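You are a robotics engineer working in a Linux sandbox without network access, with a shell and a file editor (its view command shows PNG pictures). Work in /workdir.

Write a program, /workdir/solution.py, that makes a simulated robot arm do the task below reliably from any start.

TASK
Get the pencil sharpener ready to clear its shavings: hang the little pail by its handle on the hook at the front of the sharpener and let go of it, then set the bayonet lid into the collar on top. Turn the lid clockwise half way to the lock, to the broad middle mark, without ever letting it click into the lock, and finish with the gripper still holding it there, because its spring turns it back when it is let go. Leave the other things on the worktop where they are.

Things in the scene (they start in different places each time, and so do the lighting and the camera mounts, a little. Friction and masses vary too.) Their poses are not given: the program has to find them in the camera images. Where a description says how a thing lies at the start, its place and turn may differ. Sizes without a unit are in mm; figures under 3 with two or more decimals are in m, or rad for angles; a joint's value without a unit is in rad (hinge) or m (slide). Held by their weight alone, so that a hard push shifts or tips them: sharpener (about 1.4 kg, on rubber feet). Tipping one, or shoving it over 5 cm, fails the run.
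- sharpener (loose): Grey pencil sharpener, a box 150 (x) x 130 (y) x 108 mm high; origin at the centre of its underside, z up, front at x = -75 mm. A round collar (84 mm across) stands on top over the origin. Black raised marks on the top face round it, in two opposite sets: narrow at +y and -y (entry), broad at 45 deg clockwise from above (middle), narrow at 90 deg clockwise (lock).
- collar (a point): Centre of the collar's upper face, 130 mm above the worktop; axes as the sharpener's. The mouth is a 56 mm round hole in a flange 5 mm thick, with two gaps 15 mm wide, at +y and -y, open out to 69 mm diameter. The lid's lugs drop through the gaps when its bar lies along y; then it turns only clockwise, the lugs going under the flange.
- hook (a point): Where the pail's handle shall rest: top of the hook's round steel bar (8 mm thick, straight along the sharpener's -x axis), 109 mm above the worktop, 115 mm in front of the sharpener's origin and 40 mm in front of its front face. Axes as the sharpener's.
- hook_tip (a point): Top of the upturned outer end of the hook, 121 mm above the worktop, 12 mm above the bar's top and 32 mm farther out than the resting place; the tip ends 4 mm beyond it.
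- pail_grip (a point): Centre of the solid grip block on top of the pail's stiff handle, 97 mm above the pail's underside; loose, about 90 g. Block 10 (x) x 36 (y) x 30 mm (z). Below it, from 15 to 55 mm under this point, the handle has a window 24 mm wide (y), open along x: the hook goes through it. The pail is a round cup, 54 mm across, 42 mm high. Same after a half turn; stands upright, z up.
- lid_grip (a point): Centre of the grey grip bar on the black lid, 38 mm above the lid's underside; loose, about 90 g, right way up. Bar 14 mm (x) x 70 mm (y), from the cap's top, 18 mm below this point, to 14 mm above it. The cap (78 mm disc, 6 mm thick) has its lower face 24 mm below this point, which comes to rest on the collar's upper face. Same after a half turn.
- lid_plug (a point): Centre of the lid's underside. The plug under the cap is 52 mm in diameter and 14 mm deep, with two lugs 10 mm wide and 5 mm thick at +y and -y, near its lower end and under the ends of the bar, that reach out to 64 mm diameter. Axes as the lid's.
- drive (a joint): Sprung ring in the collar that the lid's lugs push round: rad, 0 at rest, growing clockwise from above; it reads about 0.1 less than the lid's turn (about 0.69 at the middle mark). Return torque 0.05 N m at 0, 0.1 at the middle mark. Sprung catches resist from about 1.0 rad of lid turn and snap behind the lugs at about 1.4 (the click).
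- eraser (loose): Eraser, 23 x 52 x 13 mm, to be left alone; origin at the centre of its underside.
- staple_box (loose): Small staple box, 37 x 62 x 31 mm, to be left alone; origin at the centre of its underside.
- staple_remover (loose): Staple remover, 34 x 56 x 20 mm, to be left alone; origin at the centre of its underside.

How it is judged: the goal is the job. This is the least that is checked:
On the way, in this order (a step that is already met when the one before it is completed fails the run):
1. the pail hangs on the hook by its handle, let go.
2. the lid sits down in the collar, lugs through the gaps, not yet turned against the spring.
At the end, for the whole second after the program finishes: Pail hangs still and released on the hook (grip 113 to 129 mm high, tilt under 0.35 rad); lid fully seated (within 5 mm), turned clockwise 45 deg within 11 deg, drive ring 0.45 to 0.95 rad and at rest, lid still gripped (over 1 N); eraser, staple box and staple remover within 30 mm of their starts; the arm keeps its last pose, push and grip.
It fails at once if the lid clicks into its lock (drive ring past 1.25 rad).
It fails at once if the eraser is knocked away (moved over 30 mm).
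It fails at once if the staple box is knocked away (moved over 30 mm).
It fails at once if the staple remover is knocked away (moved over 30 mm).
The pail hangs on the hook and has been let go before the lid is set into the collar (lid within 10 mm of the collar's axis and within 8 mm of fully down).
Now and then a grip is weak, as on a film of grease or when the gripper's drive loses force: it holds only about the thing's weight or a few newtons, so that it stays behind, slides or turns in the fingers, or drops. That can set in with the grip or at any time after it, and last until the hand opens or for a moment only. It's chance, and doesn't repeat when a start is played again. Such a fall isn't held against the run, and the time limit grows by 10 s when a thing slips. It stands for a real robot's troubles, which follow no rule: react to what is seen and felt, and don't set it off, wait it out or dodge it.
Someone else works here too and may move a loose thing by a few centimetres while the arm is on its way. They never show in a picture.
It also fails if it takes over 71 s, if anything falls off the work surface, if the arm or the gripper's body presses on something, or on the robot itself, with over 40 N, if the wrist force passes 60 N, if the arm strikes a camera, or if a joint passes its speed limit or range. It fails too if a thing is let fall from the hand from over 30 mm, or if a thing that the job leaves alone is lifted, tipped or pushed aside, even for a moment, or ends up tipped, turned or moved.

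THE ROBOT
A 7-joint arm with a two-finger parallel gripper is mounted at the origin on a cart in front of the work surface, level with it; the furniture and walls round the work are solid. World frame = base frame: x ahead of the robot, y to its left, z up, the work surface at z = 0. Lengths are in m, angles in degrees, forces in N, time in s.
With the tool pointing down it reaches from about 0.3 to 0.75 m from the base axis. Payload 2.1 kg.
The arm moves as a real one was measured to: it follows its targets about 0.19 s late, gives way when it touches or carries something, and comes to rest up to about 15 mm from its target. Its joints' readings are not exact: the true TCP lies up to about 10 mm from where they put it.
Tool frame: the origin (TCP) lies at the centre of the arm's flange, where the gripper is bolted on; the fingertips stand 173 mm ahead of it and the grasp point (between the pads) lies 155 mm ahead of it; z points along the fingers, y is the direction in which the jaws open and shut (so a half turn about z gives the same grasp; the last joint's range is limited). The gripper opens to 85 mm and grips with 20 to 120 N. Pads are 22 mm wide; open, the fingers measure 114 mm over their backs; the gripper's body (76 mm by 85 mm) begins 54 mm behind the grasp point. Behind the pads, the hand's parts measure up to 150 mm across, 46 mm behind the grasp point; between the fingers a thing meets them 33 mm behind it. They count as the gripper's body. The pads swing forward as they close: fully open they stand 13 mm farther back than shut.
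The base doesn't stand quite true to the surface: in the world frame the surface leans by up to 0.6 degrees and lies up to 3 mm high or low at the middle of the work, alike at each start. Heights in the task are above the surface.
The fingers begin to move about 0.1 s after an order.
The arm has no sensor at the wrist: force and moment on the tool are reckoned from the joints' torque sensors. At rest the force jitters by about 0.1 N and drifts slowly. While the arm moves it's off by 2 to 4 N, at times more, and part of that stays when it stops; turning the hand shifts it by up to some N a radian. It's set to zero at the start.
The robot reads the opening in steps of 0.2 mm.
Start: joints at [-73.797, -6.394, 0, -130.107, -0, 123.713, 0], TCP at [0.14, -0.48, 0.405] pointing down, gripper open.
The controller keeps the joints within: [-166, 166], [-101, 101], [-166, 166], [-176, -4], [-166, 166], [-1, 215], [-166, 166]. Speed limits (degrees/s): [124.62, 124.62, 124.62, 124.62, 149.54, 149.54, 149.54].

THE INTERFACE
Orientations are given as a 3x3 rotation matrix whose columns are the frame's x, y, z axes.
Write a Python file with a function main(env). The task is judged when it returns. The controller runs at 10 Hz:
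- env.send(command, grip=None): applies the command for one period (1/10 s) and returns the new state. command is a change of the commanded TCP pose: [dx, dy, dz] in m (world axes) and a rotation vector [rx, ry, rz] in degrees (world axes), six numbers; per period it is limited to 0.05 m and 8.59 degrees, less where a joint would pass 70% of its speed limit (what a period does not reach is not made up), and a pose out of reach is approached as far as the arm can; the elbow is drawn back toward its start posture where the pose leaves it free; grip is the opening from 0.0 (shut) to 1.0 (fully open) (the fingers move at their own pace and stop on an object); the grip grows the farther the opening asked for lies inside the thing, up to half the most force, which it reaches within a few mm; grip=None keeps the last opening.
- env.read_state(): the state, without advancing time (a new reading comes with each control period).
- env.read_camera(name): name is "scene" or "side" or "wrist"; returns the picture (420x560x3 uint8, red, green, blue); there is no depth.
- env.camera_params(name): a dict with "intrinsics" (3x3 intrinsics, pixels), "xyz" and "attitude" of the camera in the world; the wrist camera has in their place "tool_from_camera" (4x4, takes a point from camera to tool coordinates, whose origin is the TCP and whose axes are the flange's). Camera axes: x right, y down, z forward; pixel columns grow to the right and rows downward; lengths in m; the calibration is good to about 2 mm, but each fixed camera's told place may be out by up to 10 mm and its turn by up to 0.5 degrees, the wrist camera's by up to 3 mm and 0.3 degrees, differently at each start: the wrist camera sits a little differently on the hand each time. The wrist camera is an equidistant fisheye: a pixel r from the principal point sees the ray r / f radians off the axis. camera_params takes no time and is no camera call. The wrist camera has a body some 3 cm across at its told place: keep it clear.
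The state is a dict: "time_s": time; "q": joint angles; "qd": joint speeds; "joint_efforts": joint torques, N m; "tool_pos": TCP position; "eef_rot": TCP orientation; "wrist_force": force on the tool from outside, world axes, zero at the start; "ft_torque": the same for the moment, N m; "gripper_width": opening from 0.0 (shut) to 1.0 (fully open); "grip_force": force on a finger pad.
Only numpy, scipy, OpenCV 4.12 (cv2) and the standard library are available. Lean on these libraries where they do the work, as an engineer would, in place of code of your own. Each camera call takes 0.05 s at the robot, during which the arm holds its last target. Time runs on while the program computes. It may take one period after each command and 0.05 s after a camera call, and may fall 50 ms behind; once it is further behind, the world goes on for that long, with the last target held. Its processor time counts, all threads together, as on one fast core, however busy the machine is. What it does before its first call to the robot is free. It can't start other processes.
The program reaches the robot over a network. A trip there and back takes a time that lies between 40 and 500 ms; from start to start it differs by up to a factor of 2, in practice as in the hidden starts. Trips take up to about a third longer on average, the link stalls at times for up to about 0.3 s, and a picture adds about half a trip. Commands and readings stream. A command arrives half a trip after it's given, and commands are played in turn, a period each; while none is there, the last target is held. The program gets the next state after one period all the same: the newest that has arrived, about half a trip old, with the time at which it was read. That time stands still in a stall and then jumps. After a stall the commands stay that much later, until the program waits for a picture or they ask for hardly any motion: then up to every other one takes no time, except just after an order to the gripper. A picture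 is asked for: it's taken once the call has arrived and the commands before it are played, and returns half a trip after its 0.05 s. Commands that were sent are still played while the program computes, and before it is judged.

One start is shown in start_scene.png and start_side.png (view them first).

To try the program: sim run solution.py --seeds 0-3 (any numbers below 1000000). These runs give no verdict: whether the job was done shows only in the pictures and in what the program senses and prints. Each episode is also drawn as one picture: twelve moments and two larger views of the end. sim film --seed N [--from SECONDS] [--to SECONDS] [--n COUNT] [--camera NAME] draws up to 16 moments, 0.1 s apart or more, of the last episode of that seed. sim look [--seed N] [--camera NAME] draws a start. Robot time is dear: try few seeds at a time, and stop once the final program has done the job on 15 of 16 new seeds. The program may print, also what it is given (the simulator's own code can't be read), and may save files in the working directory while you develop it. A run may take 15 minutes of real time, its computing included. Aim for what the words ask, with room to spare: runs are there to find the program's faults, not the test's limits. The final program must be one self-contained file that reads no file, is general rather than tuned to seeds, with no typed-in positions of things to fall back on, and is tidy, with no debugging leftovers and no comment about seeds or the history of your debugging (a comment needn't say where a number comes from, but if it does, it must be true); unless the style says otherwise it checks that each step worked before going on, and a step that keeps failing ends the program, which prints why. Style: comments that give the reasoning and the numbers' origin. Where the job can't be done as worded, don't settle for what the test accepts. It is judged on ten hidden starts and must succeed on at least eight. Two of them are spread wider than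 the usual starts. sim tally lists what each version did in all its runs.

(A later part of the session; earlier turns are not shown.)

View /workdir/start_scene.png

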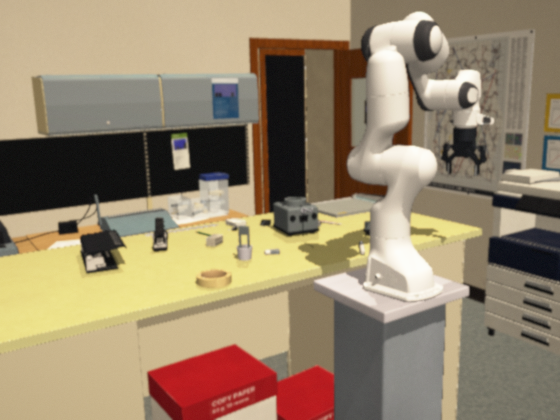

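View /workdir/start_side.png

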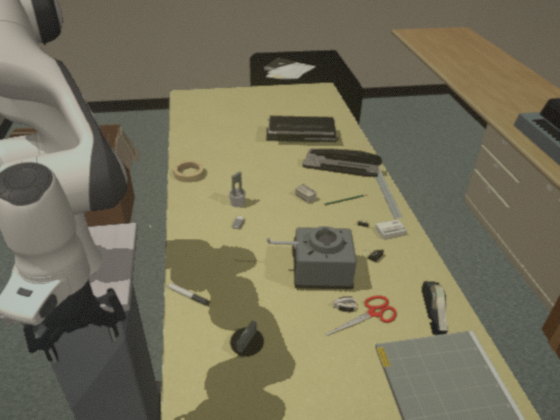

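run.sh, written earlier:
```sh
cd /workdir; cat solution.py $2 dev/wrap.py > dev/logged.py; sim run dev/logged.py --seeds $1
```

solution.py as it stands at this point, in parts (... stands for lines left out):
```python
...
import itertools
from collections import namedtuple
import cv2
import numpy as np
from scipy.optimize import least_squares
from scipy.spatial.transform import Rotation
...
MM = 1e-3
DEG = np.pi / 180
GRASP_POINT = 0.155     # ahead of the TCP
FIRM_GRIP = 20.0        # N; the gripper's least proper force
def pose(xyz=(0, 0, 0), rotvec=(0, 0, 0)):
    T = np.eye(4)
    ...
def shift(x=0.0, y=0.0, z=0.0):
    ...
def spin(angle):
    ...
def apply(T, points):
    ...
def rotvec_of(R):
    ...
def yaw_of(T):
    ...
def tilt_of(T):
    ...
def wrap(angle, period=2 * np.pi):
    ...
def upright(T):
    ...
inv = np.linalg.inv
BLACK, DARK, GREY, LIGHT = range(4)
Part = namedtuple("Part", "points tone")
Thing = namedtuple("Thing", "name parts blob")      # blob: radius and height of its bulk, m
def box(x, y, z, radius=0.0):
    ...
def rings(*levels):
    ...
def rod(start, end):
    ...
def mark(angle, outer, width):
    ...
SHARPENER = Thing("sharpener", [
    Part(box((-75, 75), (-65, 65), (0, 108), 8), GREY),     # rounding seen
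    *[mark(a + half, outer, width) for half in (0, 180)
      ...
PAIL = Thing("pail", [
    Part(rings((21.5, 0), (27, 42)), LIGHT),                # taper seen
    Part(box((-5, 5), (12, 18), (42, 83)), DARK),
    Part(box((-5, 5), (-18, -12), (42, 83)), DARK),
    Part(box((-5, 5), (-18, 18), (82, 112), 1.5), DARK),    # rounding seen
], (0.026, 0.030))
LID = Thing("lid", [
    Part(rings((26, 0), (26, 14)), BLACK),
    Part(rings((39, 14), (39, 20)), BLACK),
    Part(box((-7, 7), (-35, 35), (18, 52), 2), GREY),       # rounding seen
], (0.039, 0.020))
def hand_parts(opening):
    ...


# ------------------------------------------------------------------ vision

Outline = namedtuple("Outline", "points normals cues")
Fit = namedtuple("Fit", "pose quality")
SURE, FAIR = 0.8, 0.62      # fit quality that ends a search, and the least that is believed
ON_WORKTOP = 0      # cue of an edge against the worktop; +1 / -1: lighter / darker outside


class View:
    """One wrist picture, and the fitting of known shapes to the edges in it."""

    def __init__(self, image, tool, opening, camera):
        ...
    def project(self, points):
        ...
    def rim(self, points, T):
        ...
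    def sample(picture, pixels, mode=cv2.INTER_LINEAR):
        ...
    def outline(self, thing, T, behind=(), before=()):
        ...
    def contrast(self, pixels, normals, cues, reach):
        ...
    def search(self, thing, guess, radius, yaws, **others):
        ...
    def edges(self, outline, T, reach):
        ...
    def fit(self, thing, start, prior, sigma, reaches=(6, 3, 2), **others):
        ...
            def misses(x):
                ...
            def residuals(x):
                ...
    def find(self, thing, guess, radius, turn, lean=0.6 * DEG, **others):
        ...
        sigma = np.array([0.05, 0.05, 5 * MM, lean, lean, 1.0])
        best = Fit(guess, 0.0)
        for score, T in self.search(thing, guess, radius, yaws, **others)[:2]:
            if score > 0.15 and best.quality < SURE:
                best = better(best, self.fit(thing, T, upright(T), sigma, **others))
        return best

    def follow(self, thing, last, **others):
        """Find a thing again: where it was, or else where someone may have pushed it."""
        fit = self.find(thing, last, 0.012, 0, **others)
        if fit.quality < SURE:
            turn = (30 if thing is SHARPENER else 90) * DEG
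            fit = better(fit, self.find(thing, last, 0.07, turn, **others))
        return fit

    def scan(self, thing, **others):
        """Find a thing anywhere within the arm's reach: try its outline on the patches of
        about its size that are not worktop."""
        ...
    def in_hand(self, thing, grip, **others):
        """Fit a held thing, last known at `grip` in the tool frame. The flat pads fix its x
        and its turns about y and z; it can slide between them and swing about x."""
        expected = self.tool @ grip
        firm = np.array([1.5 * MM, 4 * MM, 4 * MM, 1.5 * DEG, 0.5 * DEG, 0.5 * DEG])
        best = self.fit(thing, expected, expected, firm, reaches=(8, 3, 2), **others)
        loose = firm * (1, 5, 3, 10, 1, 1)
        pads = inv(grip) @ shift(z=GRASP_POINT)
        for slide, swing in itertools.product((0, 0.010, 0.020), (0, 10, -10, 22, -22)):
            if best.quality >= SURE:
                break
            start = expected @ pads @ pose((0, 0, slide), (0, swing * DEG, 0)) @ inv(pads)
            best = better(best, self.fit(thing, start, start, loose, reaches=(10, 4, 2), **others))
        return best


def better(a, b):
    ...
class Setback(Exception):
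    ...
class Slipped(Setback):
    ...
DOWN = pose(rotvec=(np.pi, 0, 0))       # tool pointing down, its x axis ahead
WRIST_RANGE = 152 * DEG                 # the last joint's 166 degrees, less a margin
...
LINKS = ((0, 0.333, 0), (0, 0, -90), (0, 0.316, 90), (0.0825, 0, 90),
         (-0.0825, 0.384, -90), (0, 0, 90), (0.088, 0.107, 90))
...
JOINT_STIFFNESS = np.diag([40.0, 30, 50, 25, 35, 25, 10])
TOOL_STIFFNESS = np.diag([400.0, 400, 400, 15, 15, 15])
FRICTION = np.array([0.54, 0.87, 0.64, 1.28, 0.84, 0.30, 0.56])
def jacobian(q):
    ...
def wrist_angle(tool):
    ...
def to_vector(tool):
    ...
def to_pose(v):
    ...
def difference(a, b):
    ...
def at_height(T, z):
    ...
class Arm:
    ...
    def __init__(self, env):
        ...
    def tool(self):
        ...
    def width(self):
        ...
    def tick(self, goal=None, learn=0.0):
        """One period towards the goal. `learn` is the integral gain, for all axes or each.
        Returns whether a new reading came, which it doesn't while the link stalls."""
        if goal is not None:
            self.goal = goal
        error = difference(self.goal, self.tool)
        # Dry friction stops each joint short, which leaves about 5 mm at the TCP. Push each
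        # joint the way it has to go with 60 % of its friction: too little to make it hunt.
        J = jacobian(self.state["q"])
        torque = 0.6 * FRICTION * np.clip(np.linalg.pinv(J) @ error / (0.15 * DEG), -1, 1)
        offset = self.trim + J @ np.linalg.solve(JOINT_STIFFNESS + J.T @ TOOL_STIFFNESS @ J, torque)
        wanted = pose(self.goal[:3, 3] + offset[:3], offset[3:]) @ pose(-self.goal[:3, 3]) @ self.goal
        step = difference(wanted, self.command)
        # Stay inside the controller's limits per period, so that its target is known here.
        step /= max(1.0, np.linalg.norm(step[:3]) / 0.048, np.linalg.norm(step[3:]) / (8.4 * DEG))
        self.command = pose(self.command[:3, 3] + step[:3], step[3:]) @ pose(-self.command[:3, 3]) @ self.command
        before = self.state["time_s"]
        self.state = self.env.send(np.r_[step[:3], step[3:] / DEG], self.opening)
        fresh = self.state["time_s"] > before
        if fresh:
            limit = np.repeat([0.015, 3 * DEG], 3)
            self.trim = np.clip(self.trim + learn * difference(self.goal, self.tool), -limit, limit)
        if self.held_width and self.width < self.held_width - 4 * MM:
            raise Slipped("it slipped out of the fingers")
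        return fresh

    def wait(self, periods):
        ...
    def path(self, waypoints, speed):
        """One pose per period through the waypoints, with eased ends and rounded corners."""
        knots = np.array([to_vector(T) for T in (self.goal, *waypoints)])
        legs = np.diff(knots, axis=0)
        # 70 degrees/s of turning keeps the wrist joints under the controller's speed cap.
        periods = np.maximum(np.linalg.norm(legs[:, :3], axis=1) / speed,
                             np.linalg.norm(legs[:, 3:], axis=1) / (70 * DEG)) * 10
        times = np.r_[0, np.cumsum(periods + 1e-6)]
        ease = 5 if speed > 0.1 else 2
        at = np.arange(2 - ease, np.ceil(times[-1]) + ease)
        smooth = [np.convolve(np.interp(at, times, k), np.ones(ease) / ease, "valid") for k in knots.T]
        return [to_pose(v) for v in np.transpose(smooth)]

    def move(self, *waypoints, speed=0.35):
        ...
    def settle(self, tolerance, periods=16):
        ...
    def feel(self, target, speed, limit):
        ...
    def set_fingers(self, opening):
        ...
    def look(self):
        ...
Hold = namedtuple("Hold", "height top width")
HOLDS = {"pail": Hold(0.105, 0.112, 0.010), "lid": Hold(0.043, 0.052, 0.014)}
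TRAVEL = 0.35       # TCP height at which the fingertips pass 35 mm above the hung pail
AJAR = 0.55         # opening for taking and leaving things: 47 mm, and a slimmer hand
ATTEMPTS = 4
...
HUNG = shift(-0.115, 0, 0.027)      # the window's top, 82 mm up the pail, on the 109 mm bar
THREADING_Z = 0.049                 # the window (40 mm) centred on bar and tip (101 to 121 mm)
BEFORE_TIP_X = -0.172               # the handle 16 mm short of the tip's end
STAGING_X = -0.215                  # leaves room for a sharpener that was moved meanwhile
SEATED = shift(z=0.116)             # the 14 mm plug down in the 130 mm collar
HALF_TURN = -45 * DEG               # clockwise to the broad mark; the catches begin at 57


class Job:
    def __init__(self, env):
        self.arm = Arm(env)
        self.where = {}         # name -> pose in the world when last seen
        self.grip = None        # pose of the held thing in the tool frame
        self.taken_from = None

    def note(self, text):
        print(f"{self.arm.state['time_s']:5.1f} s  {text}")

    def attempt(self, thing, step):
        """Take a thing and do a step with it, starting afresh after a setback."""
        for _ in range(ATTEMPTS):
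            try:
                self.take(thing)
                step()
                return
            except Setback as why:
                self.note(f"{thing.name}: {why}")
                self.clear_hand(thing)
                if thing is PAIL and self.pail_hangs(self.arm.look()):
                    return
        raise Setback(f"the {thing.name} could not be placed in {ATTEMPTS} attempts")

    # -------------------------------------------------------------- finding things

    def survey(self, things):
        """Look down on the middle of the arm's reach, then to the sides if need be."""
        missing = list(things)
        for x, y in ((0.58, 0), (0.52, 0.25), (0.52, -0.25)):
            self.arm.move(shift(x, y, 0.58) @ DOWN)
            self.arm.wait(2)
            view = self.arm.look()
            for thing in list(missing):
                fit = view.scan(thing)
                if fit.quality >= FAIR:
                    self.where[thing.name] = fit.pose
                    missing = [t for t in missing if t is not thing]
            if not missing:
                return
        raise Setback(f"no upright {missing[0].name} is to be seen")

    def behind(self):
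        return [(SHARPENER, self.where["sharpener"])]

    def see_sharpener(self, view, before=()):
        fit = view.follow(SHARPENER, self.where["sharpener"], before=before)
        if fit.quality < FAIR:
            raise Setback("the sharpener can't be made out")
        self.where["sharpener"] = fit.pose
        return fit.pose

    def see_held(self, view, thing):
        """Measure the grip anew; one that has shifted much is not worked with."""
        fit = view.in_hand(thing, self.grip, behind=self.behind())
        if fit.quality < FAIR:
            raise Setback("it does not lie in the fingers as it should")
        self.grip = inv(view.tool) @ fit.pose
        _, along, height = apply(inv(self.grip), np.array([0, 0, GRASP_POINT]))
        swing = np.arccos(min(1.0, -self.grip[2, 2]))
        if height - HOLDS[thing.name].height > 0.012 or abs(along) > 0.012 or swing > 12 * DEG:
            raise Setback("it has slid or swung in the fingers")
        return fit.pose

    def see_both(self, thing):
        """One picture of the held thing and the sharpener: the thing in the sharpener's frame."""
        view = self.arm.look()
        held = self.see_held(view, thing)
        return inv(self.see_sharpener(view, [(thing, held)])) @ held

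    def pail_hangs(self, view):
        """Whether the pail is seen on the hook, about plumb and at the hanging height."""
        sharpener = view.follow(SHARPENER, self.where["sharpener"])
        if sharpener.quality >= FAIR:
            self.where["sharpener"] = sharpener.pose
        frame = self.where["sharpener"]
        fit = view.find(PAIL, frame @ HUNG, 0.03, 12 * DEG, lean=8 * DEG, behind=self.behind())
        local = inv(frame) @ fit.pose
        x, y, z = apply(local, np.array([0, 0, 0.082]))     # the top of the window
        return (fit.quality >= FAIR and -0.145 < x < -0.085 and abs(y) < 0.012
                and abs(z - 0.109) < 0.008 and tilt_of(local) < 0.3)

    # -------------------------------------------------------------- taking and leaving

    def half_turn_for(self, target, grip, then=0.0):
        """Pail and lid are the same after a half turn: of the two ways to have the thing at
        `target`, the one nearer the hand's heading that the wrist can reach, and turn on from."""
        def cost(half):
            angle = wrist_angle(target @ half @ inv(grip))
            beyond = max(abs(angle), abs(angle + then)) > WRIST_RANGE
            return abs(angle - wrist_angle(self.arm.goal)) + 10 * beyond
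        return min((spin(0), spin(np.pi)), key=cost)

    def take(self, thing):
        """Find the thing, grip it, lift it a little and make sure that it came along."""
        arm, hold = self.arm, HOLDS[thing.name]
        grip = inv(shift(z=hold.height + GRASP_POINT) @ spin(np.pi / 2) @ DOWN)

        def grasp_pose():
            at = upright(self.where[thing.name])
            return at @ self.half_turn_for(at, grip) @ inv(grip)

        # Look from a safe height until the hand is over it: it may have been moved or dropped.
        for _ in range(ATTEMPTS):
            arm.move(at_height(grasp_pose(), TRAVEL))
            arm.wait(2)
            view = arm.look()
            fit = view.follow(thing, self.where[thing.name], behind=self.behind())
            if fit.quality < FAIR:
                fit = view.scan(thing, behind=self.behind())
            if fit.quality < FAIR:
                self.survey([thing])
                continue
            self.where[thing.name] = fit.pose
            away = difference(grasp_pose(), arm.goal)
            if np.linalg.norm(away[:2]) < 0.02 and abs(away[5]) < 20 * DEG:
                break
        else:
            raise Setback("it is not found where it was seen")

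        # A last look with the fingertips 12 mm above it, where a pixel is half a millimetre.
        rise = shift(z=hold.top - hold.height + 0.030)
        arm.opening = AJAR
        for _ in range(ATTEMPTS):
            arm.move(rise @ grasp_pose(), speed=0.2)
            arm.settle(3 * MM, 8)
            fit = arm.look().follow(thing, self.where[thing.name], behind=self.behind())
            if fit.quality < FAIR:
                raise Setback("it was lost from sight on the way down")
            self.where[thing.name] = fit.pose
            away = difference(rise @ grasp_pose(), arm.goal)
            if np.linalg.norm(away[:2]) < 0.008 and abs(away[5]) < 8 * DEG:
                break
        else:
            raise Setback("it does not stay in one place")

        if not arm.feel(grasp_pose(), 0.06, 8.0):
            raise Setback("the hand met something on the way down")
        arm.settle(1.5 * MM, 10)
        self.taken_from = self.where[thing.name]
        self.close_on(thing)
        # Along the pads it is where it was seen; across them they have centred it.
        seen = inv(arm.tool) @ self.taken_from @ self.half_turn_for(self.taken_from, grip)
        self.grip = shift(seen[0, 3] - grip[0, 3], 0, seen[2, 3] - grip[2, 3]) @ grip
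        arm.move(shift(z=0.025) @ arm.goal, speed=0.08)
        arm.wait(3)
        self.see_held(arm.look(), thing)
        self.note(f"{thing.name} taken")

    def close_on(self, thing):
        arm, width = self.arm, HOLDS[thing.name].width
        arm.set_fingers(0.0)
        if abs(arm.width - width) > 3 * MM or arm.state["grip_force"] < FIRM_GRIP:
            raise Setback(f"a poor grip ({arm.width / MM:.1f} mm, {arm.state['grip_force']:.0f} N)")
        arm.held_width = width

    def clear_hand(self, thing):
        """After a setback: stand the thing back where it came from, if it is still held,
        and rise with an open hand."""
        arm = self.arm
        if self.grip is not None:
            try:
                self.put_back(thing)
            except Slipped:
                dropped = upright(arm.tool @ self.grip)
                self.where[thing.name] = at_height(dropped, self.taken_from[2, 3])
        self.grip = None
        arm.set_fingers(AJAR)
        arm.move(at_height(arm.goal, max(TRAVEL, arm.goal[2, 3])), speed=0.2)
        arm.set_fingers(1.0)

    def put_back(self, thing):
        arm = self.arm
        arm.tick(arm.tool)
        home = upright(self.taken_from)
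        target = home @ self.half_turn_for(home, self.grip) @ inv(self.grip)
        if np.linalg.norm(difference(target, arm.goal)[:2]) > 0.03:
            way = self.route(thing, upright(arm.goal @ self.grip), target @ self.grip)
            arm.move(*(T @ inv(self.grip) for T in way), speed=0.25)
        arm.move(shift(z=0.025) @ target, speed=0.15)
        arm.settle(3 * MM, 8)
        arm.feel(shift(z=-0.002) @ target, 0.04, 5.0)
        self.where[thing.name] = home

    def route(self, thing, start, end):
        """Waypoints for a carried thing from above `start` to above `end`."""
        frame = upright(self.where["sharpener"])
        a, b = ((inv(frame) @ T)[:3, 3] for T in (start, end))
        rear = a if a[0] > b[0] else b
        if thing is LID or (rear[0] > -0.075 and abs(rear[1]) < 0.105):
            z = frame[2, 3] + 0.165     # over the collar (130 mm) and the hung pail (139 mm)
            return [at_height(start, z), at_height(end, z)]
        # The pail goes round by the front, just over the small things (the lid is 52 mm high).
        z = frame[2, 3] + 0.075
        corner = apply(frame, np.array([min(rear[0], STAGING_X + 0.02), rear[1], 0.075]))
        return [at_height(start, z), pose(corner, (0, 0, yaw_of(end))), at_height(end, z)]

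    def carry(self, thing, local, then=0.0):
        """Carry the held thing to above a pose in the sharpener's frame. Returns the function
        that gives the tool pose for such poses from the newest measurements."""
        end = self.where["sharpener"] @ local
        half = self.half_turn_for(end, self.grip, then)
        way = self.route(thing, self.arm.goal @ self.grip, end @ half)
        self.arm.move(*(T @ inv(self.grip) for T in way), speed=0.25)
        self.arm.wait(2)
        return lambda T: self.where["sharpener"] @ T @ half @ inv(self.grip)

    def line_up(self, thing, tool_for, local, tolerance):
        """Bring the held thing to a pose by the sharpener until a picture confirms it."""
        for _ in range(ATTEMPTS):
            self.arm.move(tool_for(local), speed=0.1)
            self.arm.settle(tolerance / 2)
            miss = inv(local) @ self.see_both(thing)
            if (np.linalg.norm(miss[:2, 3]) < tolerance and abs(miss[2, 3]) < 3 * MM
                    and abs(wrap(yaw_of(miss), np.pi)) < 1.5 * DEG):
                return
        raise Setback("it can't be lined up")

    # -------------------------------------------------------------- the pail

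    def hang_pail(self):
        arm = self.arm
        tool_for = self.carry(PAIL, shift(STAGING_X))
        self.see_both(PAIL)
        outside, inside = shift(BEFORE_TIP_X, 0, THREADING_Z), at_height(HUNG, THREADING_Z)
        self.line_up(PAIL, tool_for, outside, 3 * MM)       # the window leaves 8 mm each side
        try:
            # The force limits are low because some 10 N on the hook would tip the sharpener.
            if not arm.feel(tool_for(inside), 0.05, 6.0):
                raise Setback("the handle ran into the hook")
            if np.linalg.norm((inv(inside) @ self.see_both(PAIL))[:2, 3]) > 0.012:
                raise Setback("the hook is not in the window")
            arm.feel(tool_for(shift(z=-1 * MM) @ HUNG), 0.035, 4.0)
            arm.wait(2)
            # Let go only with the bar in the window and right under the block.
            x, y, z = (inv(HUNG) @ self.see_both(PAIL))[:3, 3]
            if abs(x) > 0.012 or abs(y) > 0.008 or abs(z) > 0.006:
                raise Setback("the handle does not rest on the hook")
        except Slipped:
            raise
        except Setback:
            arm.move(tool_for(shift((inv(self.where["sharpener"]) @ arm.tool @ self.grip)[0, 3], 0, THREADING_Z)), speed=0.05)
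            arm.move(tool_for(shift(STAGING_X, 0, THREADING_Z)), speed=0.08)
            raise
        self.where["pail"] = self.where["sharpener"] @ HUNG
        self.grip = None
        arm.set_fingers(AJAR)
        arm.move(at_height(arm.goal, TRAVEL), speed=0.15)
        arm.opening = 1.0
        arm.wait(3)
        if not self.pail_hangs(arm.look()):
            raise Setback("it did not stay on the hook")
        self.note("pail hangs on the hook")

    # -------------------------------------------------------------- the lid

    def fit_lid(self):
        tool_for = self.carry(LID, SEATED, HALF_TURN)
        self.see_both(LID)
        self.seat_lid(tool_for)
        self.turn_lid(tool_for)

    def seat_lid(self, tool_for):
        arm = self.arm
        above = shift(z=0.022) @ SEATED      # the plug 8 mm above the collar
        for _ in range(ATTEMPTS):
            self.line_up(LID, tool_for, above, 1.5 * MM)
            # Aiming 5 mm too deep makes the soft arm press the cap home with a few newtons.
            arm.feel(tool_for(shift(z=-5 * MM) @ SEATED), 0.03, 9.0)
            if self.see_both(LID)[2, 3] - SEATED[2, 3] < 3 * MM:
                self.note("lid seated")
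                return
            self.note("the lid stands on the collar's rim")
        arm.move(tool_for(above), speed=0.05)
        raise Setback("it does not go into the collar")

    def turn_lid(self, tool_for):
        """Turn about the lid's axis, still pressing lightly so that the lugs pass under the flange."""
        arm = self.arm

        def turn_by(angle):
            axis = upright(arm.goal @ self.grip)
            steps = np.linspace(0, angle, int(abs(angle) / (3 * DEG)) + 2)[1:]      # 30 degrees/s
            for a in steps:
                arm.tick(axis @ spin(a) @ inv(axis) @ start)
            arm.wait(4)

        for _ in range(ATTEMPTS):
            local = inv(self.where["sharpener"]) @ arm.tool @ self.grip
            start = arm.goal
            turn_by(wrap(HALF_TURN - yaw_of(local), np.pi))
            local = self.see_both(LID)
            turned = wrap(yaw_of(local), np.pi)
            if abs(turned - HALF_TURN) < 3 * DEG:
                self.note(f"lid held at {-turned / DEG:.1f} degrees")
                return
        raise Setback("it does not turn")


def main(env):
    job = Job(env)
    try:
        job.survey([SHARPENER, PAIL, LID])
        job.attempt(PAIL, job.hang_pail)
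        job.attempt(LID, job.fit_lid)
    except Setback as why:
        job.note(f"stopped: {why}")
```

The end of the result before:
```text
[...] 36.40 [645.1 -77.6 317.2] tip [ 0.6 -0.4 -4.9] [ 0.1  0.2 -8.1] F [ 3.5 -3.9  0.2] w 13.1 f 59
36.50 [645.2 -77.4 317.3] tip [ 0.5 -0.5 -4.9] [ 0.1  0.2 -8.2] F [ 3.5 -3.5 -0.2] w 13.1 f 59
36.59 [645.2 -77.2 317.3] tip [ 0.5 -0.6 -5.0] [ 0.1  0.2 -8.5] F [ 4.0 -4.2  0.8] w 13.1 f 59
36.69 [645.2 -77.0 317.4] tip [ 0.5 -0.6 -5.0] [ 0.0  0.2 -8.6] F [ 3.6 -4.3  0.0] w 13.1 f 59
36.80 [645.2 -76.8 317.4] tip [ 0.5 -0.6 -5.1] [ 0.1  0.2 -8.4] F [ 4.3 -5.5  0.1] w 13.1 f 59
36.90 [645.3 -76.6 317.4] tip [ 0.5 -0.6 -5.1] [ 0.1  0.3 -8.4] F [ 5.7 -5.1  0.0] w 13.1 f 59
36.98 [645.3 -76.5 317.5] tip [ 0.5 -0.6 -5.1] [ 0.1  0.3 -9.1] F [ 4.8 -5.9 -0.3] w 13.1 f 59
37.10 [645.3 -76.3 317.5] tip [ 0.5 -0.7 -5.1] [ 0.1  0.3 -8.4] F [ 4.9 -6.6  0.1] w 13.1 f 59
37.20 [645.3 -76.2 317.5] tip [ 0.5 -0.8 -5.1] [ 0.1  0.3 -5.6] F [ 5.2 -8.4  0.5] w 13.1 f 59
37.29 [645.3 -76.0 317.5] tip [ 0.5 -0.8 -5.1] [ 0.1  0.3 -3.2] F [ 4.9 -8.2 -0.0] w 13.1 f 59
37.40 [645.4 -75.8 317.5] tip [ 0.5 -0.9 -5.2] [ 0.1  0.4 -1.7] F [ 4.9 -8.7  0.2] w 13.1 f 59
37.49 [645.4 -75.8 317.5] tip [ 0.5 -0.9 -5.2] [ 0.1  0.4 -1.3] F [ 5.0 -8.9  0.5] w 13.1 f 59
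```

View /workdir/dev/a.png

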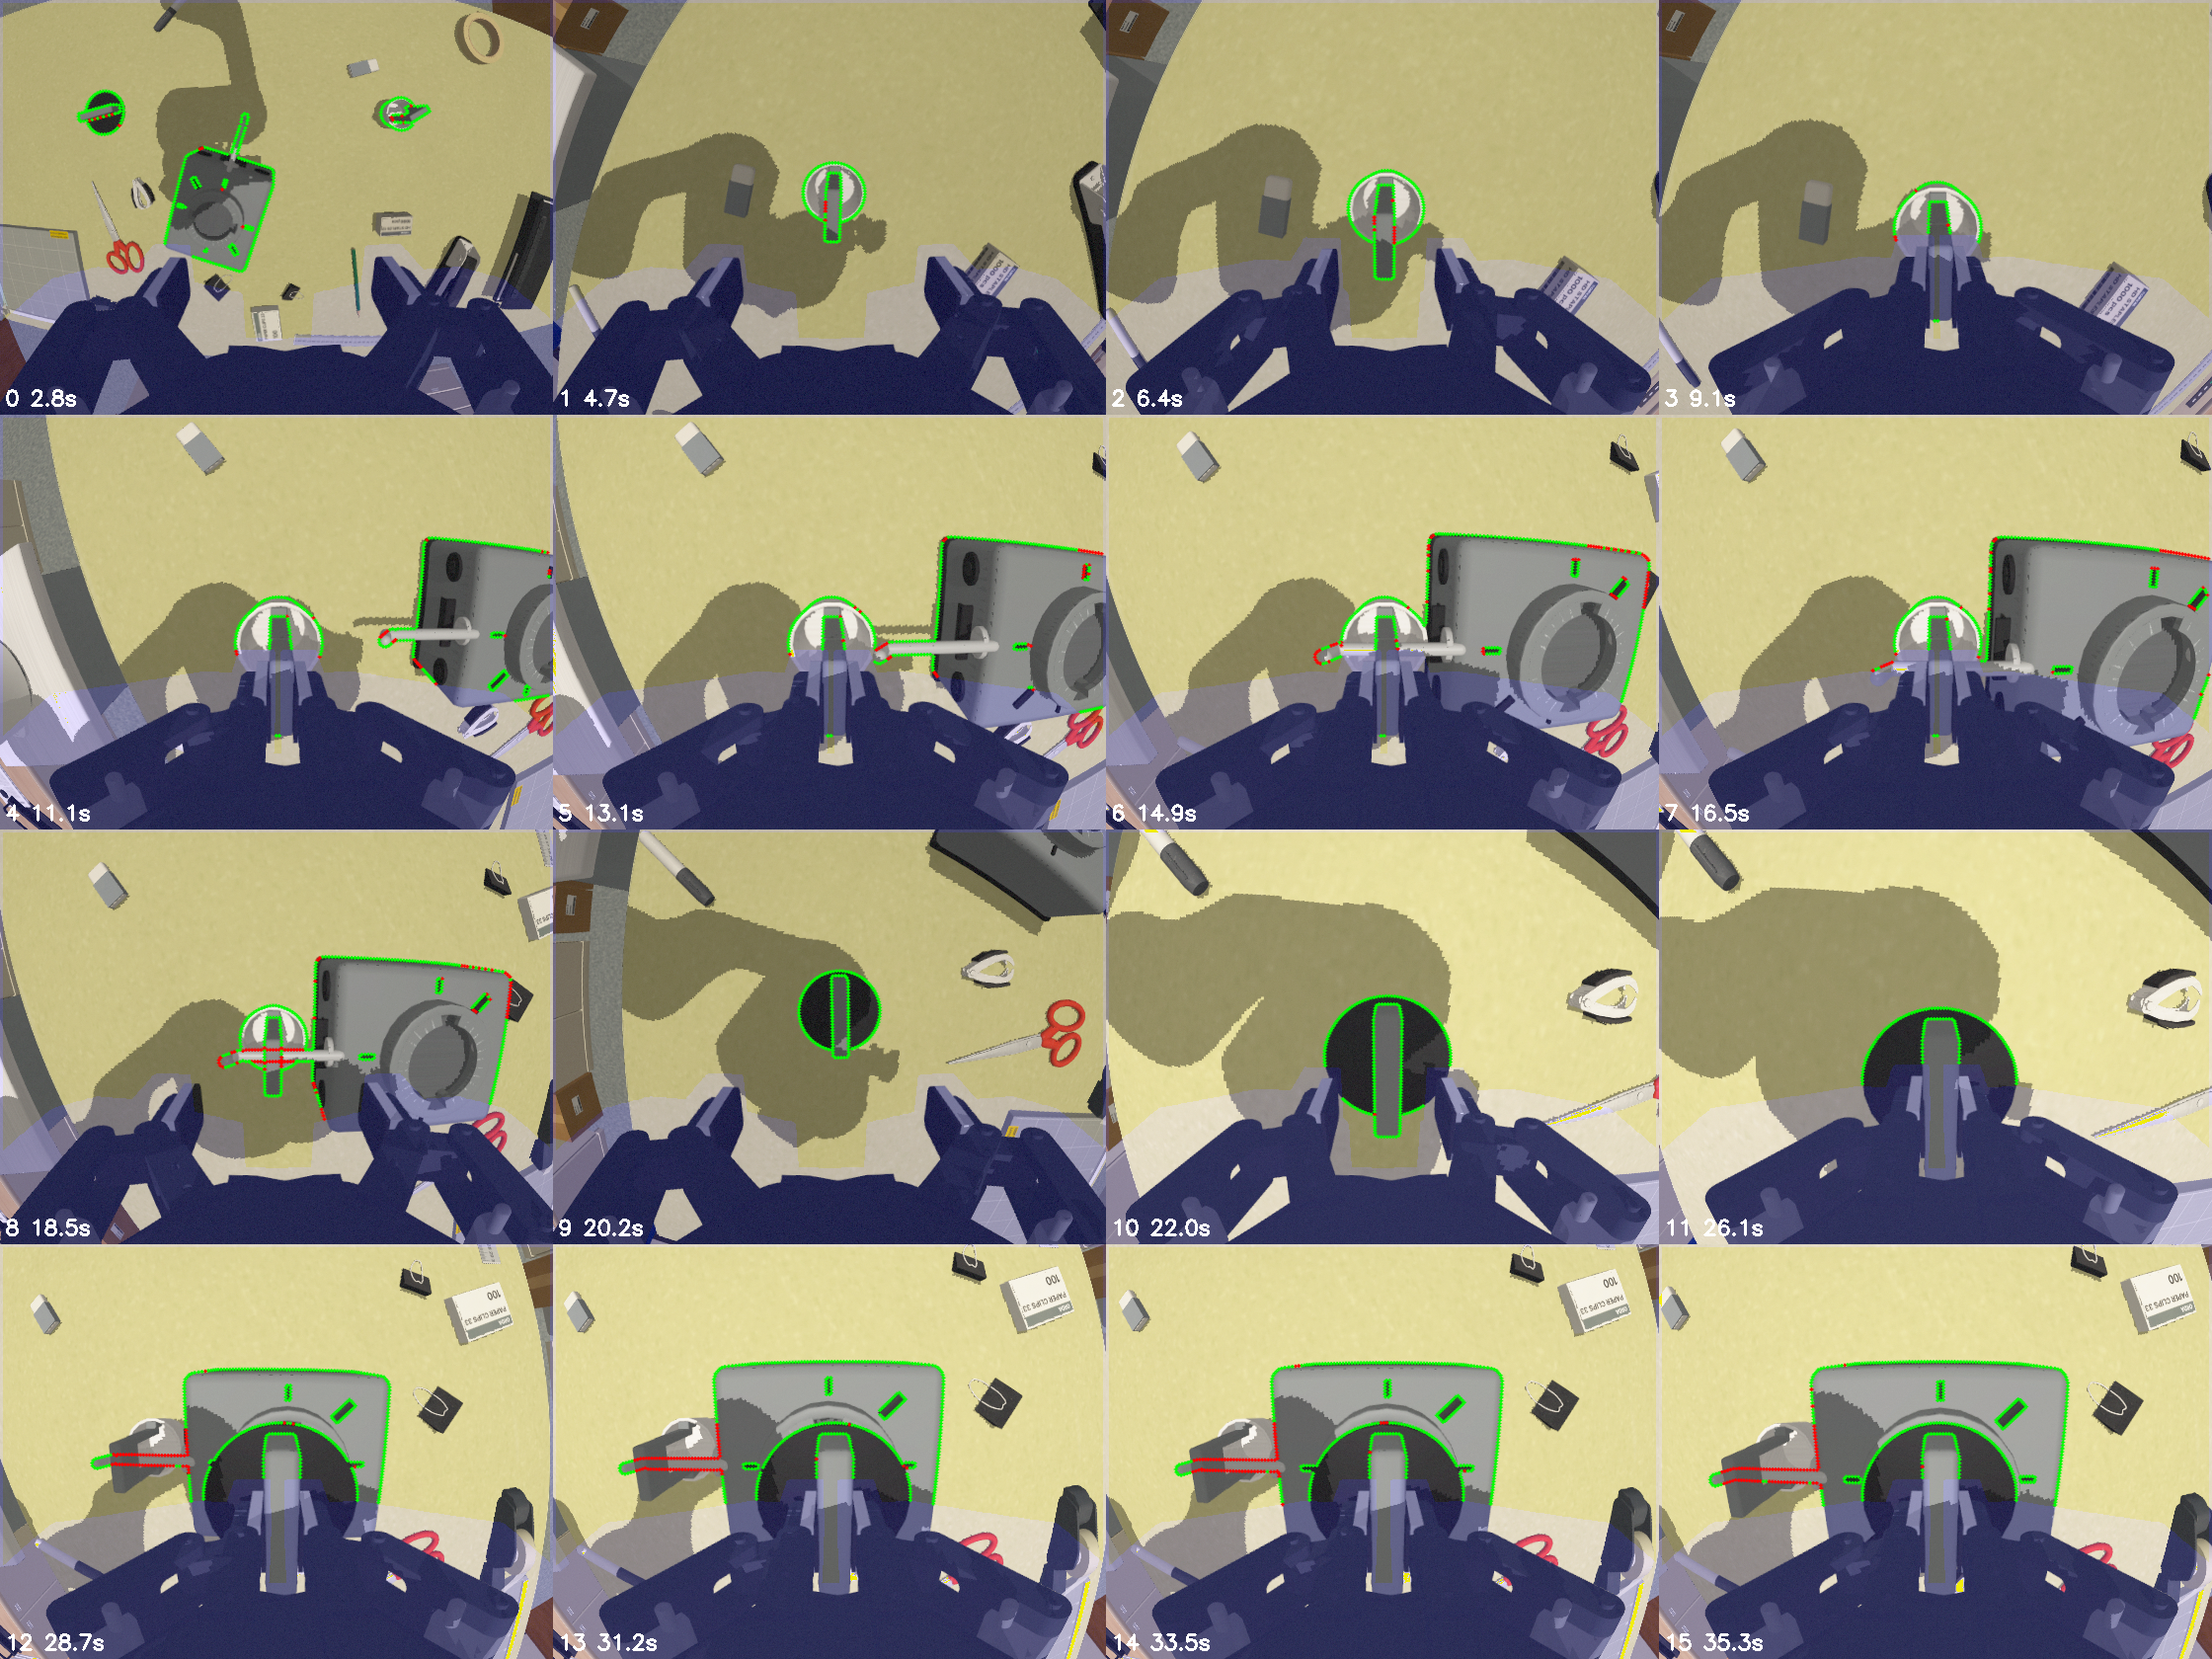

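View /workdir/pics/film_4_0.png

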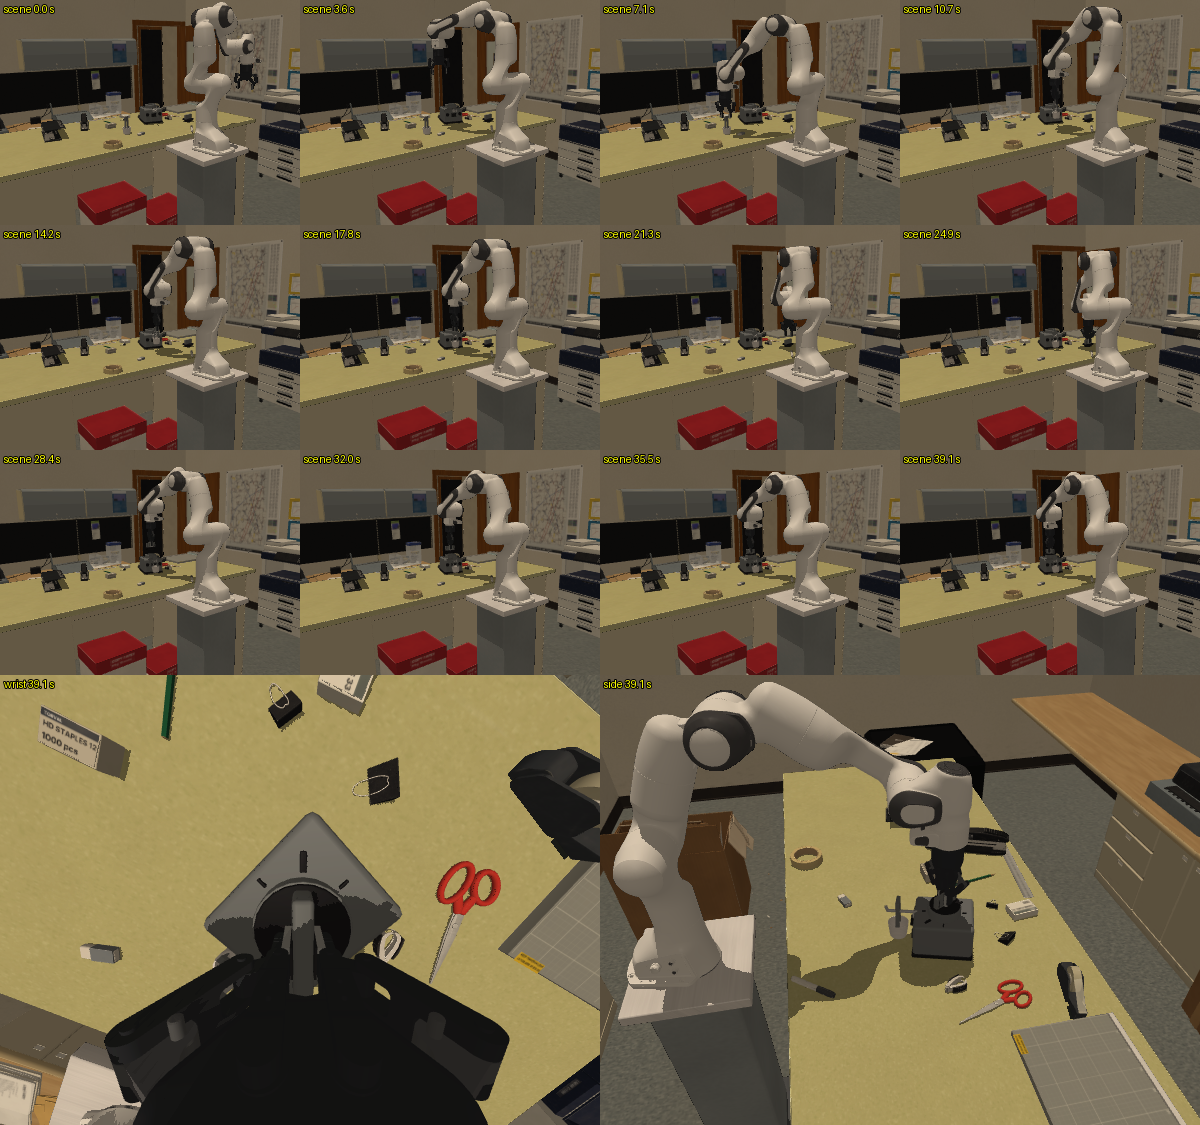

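```bash
cd /workdir; python3 - <<'E'
s=open('solution.py').read()
def rep(a,b,n=1):
    global s
    assert s.count(a)>=1,a
    s=s.replace(a,b) if n==0 else s.replace(a,b,n)
rep("ease = 5 if speed > 0.1 else 2","ease = 5 if speed > 0.1 else 3")
rep("60 % of its friction","70 % of its friction");rep("torque = 0.6 *","torque = 0.7 *")
rep('''    def follow(self, thing, last, **others):
        """Find a thing again: where it was, or else where someone may have pushed it."""
        fit = self.find(thing, last, 0.012, 0, **others)
''','''    def follow(self, thing, last, **others):
        """Find a thing again: where it was, or else where someone may have pushed it."""
        if thing is LID and last[2, 3] > RAISED:
            others["lean"] = ASKEW
        fit = self.find(thing, last, 0.012, 0, **others)
''')
rep('''ON_WORKTOP = 0 ''','''RAISED = 0.05               # a lid higher than this lies on the sharpener,
ASKEW = 15 * DEG            # where it may lean by about this much
ON_WORKTOP = 0 ''')
rep('''            best = better(best, self.fit(thing, start, start, loose, reaches=(10, 4, 2), **others))
''','''            fit = self.fit(thing, start, start, loose, reaches=(10, 4, 2), **others)
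            if fit.quality > best.quality + 0.08:       # a looser fit always gains a little
                best = fit
''')
a=s.index("class Job:")
s=s[:a]+'''class Job:
    def __init__(self, env):
        self.arm = Arm(env)
        self.where = {}         # name -> pose in the world when last seen
        self.home = {}          # name -> free place on the worktop from which it was taken
        self.grip = None        # pose of the held thing in the tool frame
        self.hung = None        # pose of the pail in the sharpener's frame once it hangs
        self.entry = None       # tool pose with the lid seated, while the hand holds it there

    def note(self, text):
        print(f"{self.arm.state['time_s']:5.1f} s  {text}")

    def attempt(self, thing, step):
        """Take a thing and do a step with it, starting afresh after a setback."""
        for _ in range(ATTEMPTS):
            try:
                self.take(thing)
                step()
                return
            except Setback as why:
                self.note(f"{thing.name}: {why}")
                self.clear_hand(thing)
                if thing is PAIL and self.pail_hangs():
                    return
        raise Setback(f"the {thing.name} could not be placed in {ATTEMPTS} attempts")

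    # -------------------------------------------------------------- finding things

    def survey(self, things):
        """Look down on the middle of the arm's reach, then to the sides if need be."""
        missing = list(things)
        for x, y in ((0.58, 0), (0.52, 0.25), (0.52, -0.25)):
            self.arm.move(shift(x, y, 0.58) @ DOWN)
            self.arm.wait(2)
            view = self.arm.look()
            for thing in list(missing):
                fit = self.search_for(view, thing)
                if fit.quality >= FAIR:
                    self.where[thing.name] = fit.pose
                    missing = [t for t in missing if t is not thing]
            if not missing:
                return
        raise Setback(f"no upright {missing[0].name} is to be seen")

    def search_for(self, view, thing):
        """Search the whole picture. A lid that was dropped may also lie on the sharpener:
        in the collar, on its rim, or leaning off it."""
        fit = view.scan(thing)
        if thing is LID and "lid" in self.home:
            for z in (0.116, 0.128):
                if fit.quality < SURE:
                    guess = self.where["sharpener"] @ shift(z=z)
                    fit = better(fit, view.find(LID, guess, 0.07, 90 * DEG, ASKEW, **self.around(LID)))
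        return fit

    def around(self, thing, held=()):
        """What a picture shows behind and before a thing."""
        frame = self.where["sharpener"]
        if thing is not SHARPENER:
            return {"behind": [(SHARPENER, frame)]}
        return {"before": ([] if self.hung is None else [(PAIL, frame @ self.hung)]) + list(held)}

    def local(self, T):
        return inv(self.where["sharpener"]) @ T

    def see(self, view, thing, held=()):
        """Bring a thing's pose up to date. Returns whether it was made out."""
        fit = view.follow(thing, self.where[thing.name], **self.around(thing, held))
        if fit.quality >= FAIR:
            self.where[thing.name] = fit.pose
        return fit.quality >= FAIR

    def see_held(self, view, thing):
        """Measure the grip anew; one that has shifted much is not worked with."""
        fit = view.in_hand(thing, self.grip, **self.around(thing))
        if fit.quality < FAIR:
            raise Setback("it does not lie in the fingers as it should")
        self.grip = inv(view.tool) @ fit.pose
        _, along, height = apply(inv(self.grip), np.array([0, 0, GRASP_POINT]))
        swing = np.arccos(min(1.0, -self.grip[2, 2]))
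        if height - HOLDS[thing.name].height > 0.012 or abs(along) > 0.012 or swing > 12 * DEG:
            raise Setback("it has slid or swung in the fingers")
        return fit.pose

    def see_both(self, thing):
        """One picture of the held thing and the sharpener: the thing in the sharpener's frame."""
        view = self.arm.look()
        held = self.see_held(view, thing)
        if not self.see(view, SHARPENER, [(thing, held)]):
            raise Setback("the sharpener can't be made out")
        return self.local(held)

    def pail_hangs(self):
        """Whether the pail is seen on the hook, about plumb and at the hanging height."""
        if np.linalg.norm(self.local(self.where["pail"])[:2, 3] - HUNG[:2, 3]) > 0.06:
            return False
        for _ in range(2):      # a second look, in case it was caught in mid swing
            view = self.arm.look()
            self.see(view, SHARPENER, [(PAIL, self.where["sharpener"] @ HUNG)])
            fit = view.find(PAIL, self.where["sharpener"] @ HUNG, 0.03, 12 * DEG, 8 * DEG, **self.around(PAIL))
            local = self.local(fit.pose)
            x, y, z = apply(local, np.array([0, 0, 0.082]))     # the top of the window
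            if (fit.quality >= FAIR and -0.145 < x < -0.085 and abs(y) < 0.012
                    and abs(z - 0.109) < 0.008 and tilt_of(local) < 0.3):
                self.hung = local
                self.note("pail hangs on the hook")
                return True
            self.arm.wait(3)
        return False

    def lid_is_seated(self, T):
        offset = inv(SEATED) @ self.local(T)
        return np.linalg.norm(offset[:2, 3]) < 6 * MM and offset[2, 3] < 3 * MM and tilt_of(offset) < 4 * DEG

    # -------------------------------------------------------------- taking and leaving

    def half_turn_for(self, target, grip, then=0.0):
        """Pail and lid are the same after a half turn: of the two ways to have the thing at
        `target`, the one nearer the hand's heading that the wrist can reach, and turn on from."""
        def cost(half):
            angle = wrist_angle(target @ half @ inv(grip))
            beyond = max(abs(angle), abs(angle + then)) > WRIST_RANGE
            return abs(angle - wrist_angle(self.arm.goal)) + 10 * beyond
        return min((spin(0), spin(np.pi)), key=cost)

    def take(self, thing):
        """Find the thing, grip it, lift it a little and make sure that it came along."""
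        arm, hold = self.arm, HOLDS[thing.name]
        grip = inv(shift(z=hold.height + GRASP_POINT) @ spin(np.pi / 2) @ DOWN)

        def grasp(back=0.0):
            """The tool pose that grips the thing as last seen, drawn `back` along the fingers."""
            at = self.where[thing.name]
            at = at if tilt_of(at) > 3 * DEG else upright(at)
            then = HALF_TURN if at[2, 3] > RAISED else 0.0
            return at @ self.half_turn_for(at, grip, then) @ inv(grip) @ shift(z=-back)

        def is_under_hand(back, distance, turn):
            away = difference(grasp(back), arm.goal)
            return np.linalg.norm(away[:3]) < distance and np.linalg.norm(away[3:]) < turn

        # Look from a safe height until the hand is over it: it may have been moved or dropped.
        for _ in range(ATTEMPTS):
            high = max(0.085, TRAVEL - grasp()[2, 3])
            arm.move(grasp(high))
            arm.wait(2)
            view = arm.look()
            if not self.see(view, thing):
                fit = self.search_for(view, thing)
                if fit.quality >= FAIR:
                    self.where[thing.name] = fit.pose
                else:
                    self.survey([thing])
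            if is_under_hand(high, 0.025, 20 * DEG):
                break
        else:
            raise Setback("it is not found where it was seen")

        # A last look with the fingertips 15 mm above it, where a pixel is half a millimetre.
        low = hold.top - hold.height + 0.033
        arm.opening = AJAR
        for _ in range(ATTEMPTS):
            arm.move(grasp(low), speed=0.17)
            arm.settle(3 * MM, 8)
            if not self.see(arm.look(), thing):
                raise Setback("it was lost from sight on the way down")
            if is_under_hand(low, 0.010, 8 * DEG):
                break
        else:
            raise Setback("it does not stay in one place")

        place = self.where[thing.name]
        if thing is PAIL and self.local(place)[2, 3] > 0.018:
            raise Setback("it does not stand on the worktop")
        if place[2, 3] < RAISED:
            self.home[thing.name] = upright(place)
        if not arm.feel(grasp(), 0.06, 8.0):
            raise Setback("the hand met something on the way down")
        arm.settle(1.5 * MM, 8)
        arm.set_fingers(0.0)
        if abs(arm.width - hold.width) > 3 * MM or arm.state["grip_force"] < FIRM_GRIP:
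            raise Setback(f"a poor grip ({arm.width / MM:.1f} mm, {arm.state['grip_force']:.0f} N)")
        arm.held_width = hold.width
        # Along the pads it is where it was seen; across them they have centred it.
        slid = (inv(arm.tool) @ place - grip)[:3, 3]
        self.grip = shift(slid[0], 0, slid[2]) @ grip
        if thing is LID and place[2, 3] > RAISED and self.lid_is_seated(place):
            self.entry = arm.goal
            return
        arm.move(shift(z=0.025) @ arm.goal, speed=0.08)
        arm.wait(3)
        self.see_held(arm.look(), thing)
        self.note(f"{thing.name} taken")

    def clear_hand(self, thing):
        """After a setback: leave the thing standing safely, if it is still held, and rise
        with an open hand."""
        arm = self.arm
        if self.entry is not None:
            # Lifting a turned lid would lift the sharpener: turn back and leave it seated.
            arm.held_width = None
            arm.move(self.entry, speed=0.1)
            arm.wait(3)
            self.where["lid"] = self.where["sharpener"] @ SEATED
        elif self.grip is not None:
            try:
                self.put_back(thing)
            except Slipped:
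                arm.held_width = None
                arm.tick(arm.tool)
                self.where[thing.name] = at_height(upright(arm.tool @ self.grip), self.home[thing.name][2, 3])
        self.grip = self.entry = None
        arm.set_fingers(AJAR)
        arm.move(at_height(arm.goal, max(TRAVEL, arm.goal[2, 3] + 0.07)), speed=0.2)
        arm.set_fingers(1.0)

    def put_back(self, thing):
        arm, home = self.arm, self.home[thing.name]
        arm.tick(arm.tool)
        target = home @ self.half_turn_for(home, self.grip) @ inv(self.grip)
        if np.linalg.norm(difference(target, arm.goal)[:2]) > 0.03:
            way = self.route(thing, arm.goal @ self.grip, target @ self.grip)
            arm.move(*(T @ inv(self.grip) for T in way), speed=0.25)
        arm.move(shift(z=0.02) @ target, speed=0.15)
        arm.settle(3 * MM, 6)
        arm.feel(shift(z=-0.002) @ target, 0.04, 5.0)
        self.where[thing.name] = home

    def route(self, thing, start, end):
        """Waypoints for a carried thing from above `start` to above `end`."""
        frame = upright(self.where["sharpener"])
        a, b = ((inv(frame) @ T)[:3, 3] for T in (start, end))
        rear = a if a[0] > b[0] else b
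        if thing is LID or (rear[0] > -0.075 and abs(rear[1]) < 0.105):
            z = frame[2, 3] + 0.165     # over the collar (130 mm) and the hung pail (139 mm)
            return [at_height(start, z), at_height(end, z)]
        # The pail goes round by the front, just over the small things (the lid is 52 mm high).
        z = frame[2, 3] + 0.075
        corner = apply(frame, np.array([min(rear[0], STAGING_X + 0.02), rear[1], 0.075]))
        return [at_height(start, z), pose(corner, (0, 0, yaw_of(end))), at_height(end, z)]

    def tool_for(self, local):
        """The tool pose that has the held thing at a pose in the sharpener's frame, by the
        newest measurements of both."""
        target = self.where["sharpener"] @ local
        then = HALF_TURN if self.hung is not None else 0.0
        return target @ self.half_turn_for(target, self.grip, then) @ inv(self.grip)

    def carry(self, thing, local):
        """Carry the held thing to above a pose in the sharpener's frame, and look there."""
        way = self.route(thing, self.arm.goal @ self.grip, self.tool_for(local) @ self.grip)
        self.arm.move(*(T @ inv(self.grip) for T in way), speed=0.25)
        self.arm.wait(2)
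        self.see_both(thing)

    def line_up(self, thing, local, tolerance):
        """Bring the held thing to a pose by the sharpener until a picture confirms it."""
        for _ in range(ATTEMPTS):
            self.arm.move(self.tool_for(local), speed=0.07)
            self.arm.settle(tolerance / 2, 10)
            miss = inv(local) @ self.see_both(thing)
            if (np.linalg.norm(miss[:2, 3]) < tolerance and abs(miss[2, 3]) < 5 * MM
                    and abs(wrap(yaw_of(miss), np.pi)) < 2 * DEG):
                return
        raise Setback("it can't be lined up")

    # -------------------------------------------------------------- the pail

    def hang_pail(self):
        arm = self.arm
        self.carry(PAIL, shift(STAGING_X))
        self.line_up(PAIL, shift(BEFORE_TIP_X, 0, THREADING_Z), 4 * MM)     # half the window's play
        try:
            self.thread_pail()
        except Slipped:
            raise
        except Setback:
            # Back off the hook the way it came before anything else is done with it.
            x = self.local(arm.tool @ self.grip)[0, 3]
            arm.move(self.tool_for(shift(x, 0, THREADING_Z)), speed=0.05)
            arm.wait(2)
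            arm.feel(self.tool_for(shift(STAGING_X, 0, THREADING_Z)), 0.06, 6.0)
            raise
        self.where["pail"] = self.where["sharpener"] @ HUNG
        self.grip = None
        arm.set_fingers(AJAR)
        arm.move(at_height(arm.goal, TRAVEL), speed=0.15)
        arm.opening = 1.0
        arm.wait(3)
        if not self.pail_hangs():
            raise Setback("it did not stay on the hook")

    def thread_pail(self):
        """Pass the window over the hook's tip and lower the handle onto the bar. The force
        limits are low because some 10 N on the hook would tip the sharpener."""
        arm, inside = self.arm, at_height(HUNG, THREADING_Z)
        if not arm.feel(self.tool_for(inside), 0.05, 6.0):
            raise Setback("the handle ran into the hook")
        if np.linalg.norm((inv(inside) @ self.see_both(PAIL))[:2, 3]) > 0.012:
            raise Setback("the hook is not in the window")
        arm.feel(self.tool_for(shift(z=-1 * MM) @ HUNG), 0.03, 4.0)
        arm.wait(2)
        x, y, z = (inv(HUNG) @ self.see_both(PAIL))[:3, 3]
        if abs(x) > 0.012 or abs(y) > 0.008 or abs(z) > 0.006:
            raise Setback("the handle does not rest on the hook")

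    # -------------------------------------------------------------- the lid

    def fit_lid(self):
        # Aiming 5 mm too deep makes the soft arm press the cap home with a few newtons.
        pressed = shift(z=-5 * MM) @ SEATED
        if self.entry is None:
            self.carry(LID, SEATED)
            self.seat_lid(pressed)
        else:
            self.see_both(LID)
            self.arm.feel(self.tool_for(pressed), 0.02, 9.0)
        self.entry = self.arm.goal
        self.note("lid seated")
        self.turn_lid()

    def seat_lid(self, pressed):
        arm = self.arm
        above, at_mouth = shift(z=0.142), shift(z=0.133)    # the plug 12 and 3 mm over the collar
        for _ in range(ATTEMPTS):
            self.line_up(LID, above, 3 * MM)
            # The joints break loose one after another, so a descent starts with a swerve of
            # up to 3 mm. A stop just over the mouth leaves it no way to grow in.
            arm.feel(self.tool_for(at_mouth), 0.02, 9.0)
            arm.settle(0.9 * MM)
            arm.feel(self.tool_for(pressed), 0.018, 9.0)
            self.see_both(LID)
            if self.lid_is_seated(arm.tool @ self.grip):
                return
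            self.note("the lid stands on the collar's rim")
            arm.move(shift(z=0.012) @ arm.tool, speed=0.04)
        raise Setback("it does not go into the collar")

    def turn_lid(self):
        """Turn about the lid's axis, still pressing lightly so that the lugs pass under the flange."""
        arm = self.arm
        for _ in range(ATTEMPTS):
            start, axis = arm.goal, upright(arm.goal @ self.grip)
            angle = wrap(HALF_TURN - yaw_of(self.local(arm.tool @ self.grip)), np.pi)
            # Whatever is seen, the hand never goes far past the mark: the click comes at 77.
            done = wrap(yaw_of(start) - yaw_of(self.entry))
            angle = max(angle, HALF_TURN - 7 * DEG - done)
            for a in np.linspace(0, angle, int(abs(angle) / (3 * DEG)) + 2)[1:]:    # 30 degrees/s
                arm.tick(axis @ spin(a) @ inv(axis) @ start)
            arm.wait(6)
            turned = wrap(yaw_of(self.see_both(LID)), np.pi)
            if arm.state["grip_force"] < FIRM_GRIP or arm.width > HOLDS["lid"].width + 2 * MM:
                raise Setback("the grip has given way to the spring")
            if not self.lid_is_seated(arm.tool @ self.grip):
                raise Setback("it has risen out of the collar")
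            if abs(turned - HALF_TURN) < 3 * DEG:
                self.note(f"lid held at {-turned / DEG:.1f} degrees")
                return
        raise Setback("it does not turn")


def main(env):
    job = Job(env)
    try:
        job.survey([SHARPENER, PAIL, LID])
        job.attempt(PAIL, job.hang_pail)
        job.attempt(LID, job.fit_lid)
    except Setback as why:
        job.note(f"stopped: {why}")
'''
open('solution.py','w').write(s)
E
bash dev/run.sh 1-4
```

```text
seed 1: ran (64.13 s, 0.72 s of it while the program computed)
  peaks (forces smoothed over 0.04 s; joint_speed as a share of its limit): {'wrist_N': 6.8, 'joint_speed': 0.54}
  printed:
    log 79360
      9.6 s  pail taken
     11.9 s  pail: the sharpener can't be made out
     24.0 s  pail taken
     26.3 s  pail: the sharpener can't be made out
     38.8 s  pail taken
     41.2 s  pail: the sharpener can't be made out
     53.7 s  pail taken
     56.0 s  pail: the sharpener can't be made out
     62.6 s  stopped: the pail could not be placed in 4 attempts
seed 2: ran (41.54 s, 0.7 s of it while the program computed)
  peaks (forces smoothed over 0.04 s; joint_speed as a share of its limit): {'wrist_N': 9.62, 'joint_speed': 0.47}; upsets: ['pail was moved 19 mm at 4.6 s']
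  printed:
    log 41527
     10.6 s  pail taken
     22.3 s  pail hangs on the hook
     29.4 s  lid taken
     37.8 s  lid seated
     40.1 s  lid held at 43.7 degrees
seed 3: ran (41.08 s, 0.92 s of it while the program computed)
  peaks (forces smoothed over 0.04 s; joint_speed as a share of its limit): {'wrist_N': 8.75, 'joint_speed': 0.68}; upsets: ['pail was moved 25 mm at 4.4 s']
  printed:
    log 98178
     11.0 s  pail taken
     21.4 s  pail hangs on the hook
     28.7 s  lid taken
     37.4 s  lid seated
     39.7 s  lid held at 43.9 degrees
seed 4: ran (71.55 s, 4.24 s of it while the program computed)
  peaks (forces smoothed over 0.04 s; joint_speed as a share of its limit): {'wrist_N': 7.93, 'joint_speed': 0.47}
  printed:
    log 67636
     11.2 s  pail taken
     21.9 s  pail hangs on the hook
     34.3 s  lid: it does not lie in the fingers as it should
     45.2 s  lid: it does not lie in the fingers as it should
     56.3 s  lid: it does not lie in the fingers as it should
     67.6 s  lid: a poor grip (13.9 mm, 3 N)
     70.1 s  stopped: the lid could not be placed in 4 attempts
seed 1 drawn, picture: /workdir/pics/film_8_1.png
seed 2 drawn, picture: /workdir/pics/film_8_2.png
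seed 3 drawn, picture: /workdir/pics/film_8_3.png
seed 4 drawn, picture: /workdir/pics/film_8_4.png
4 run
```

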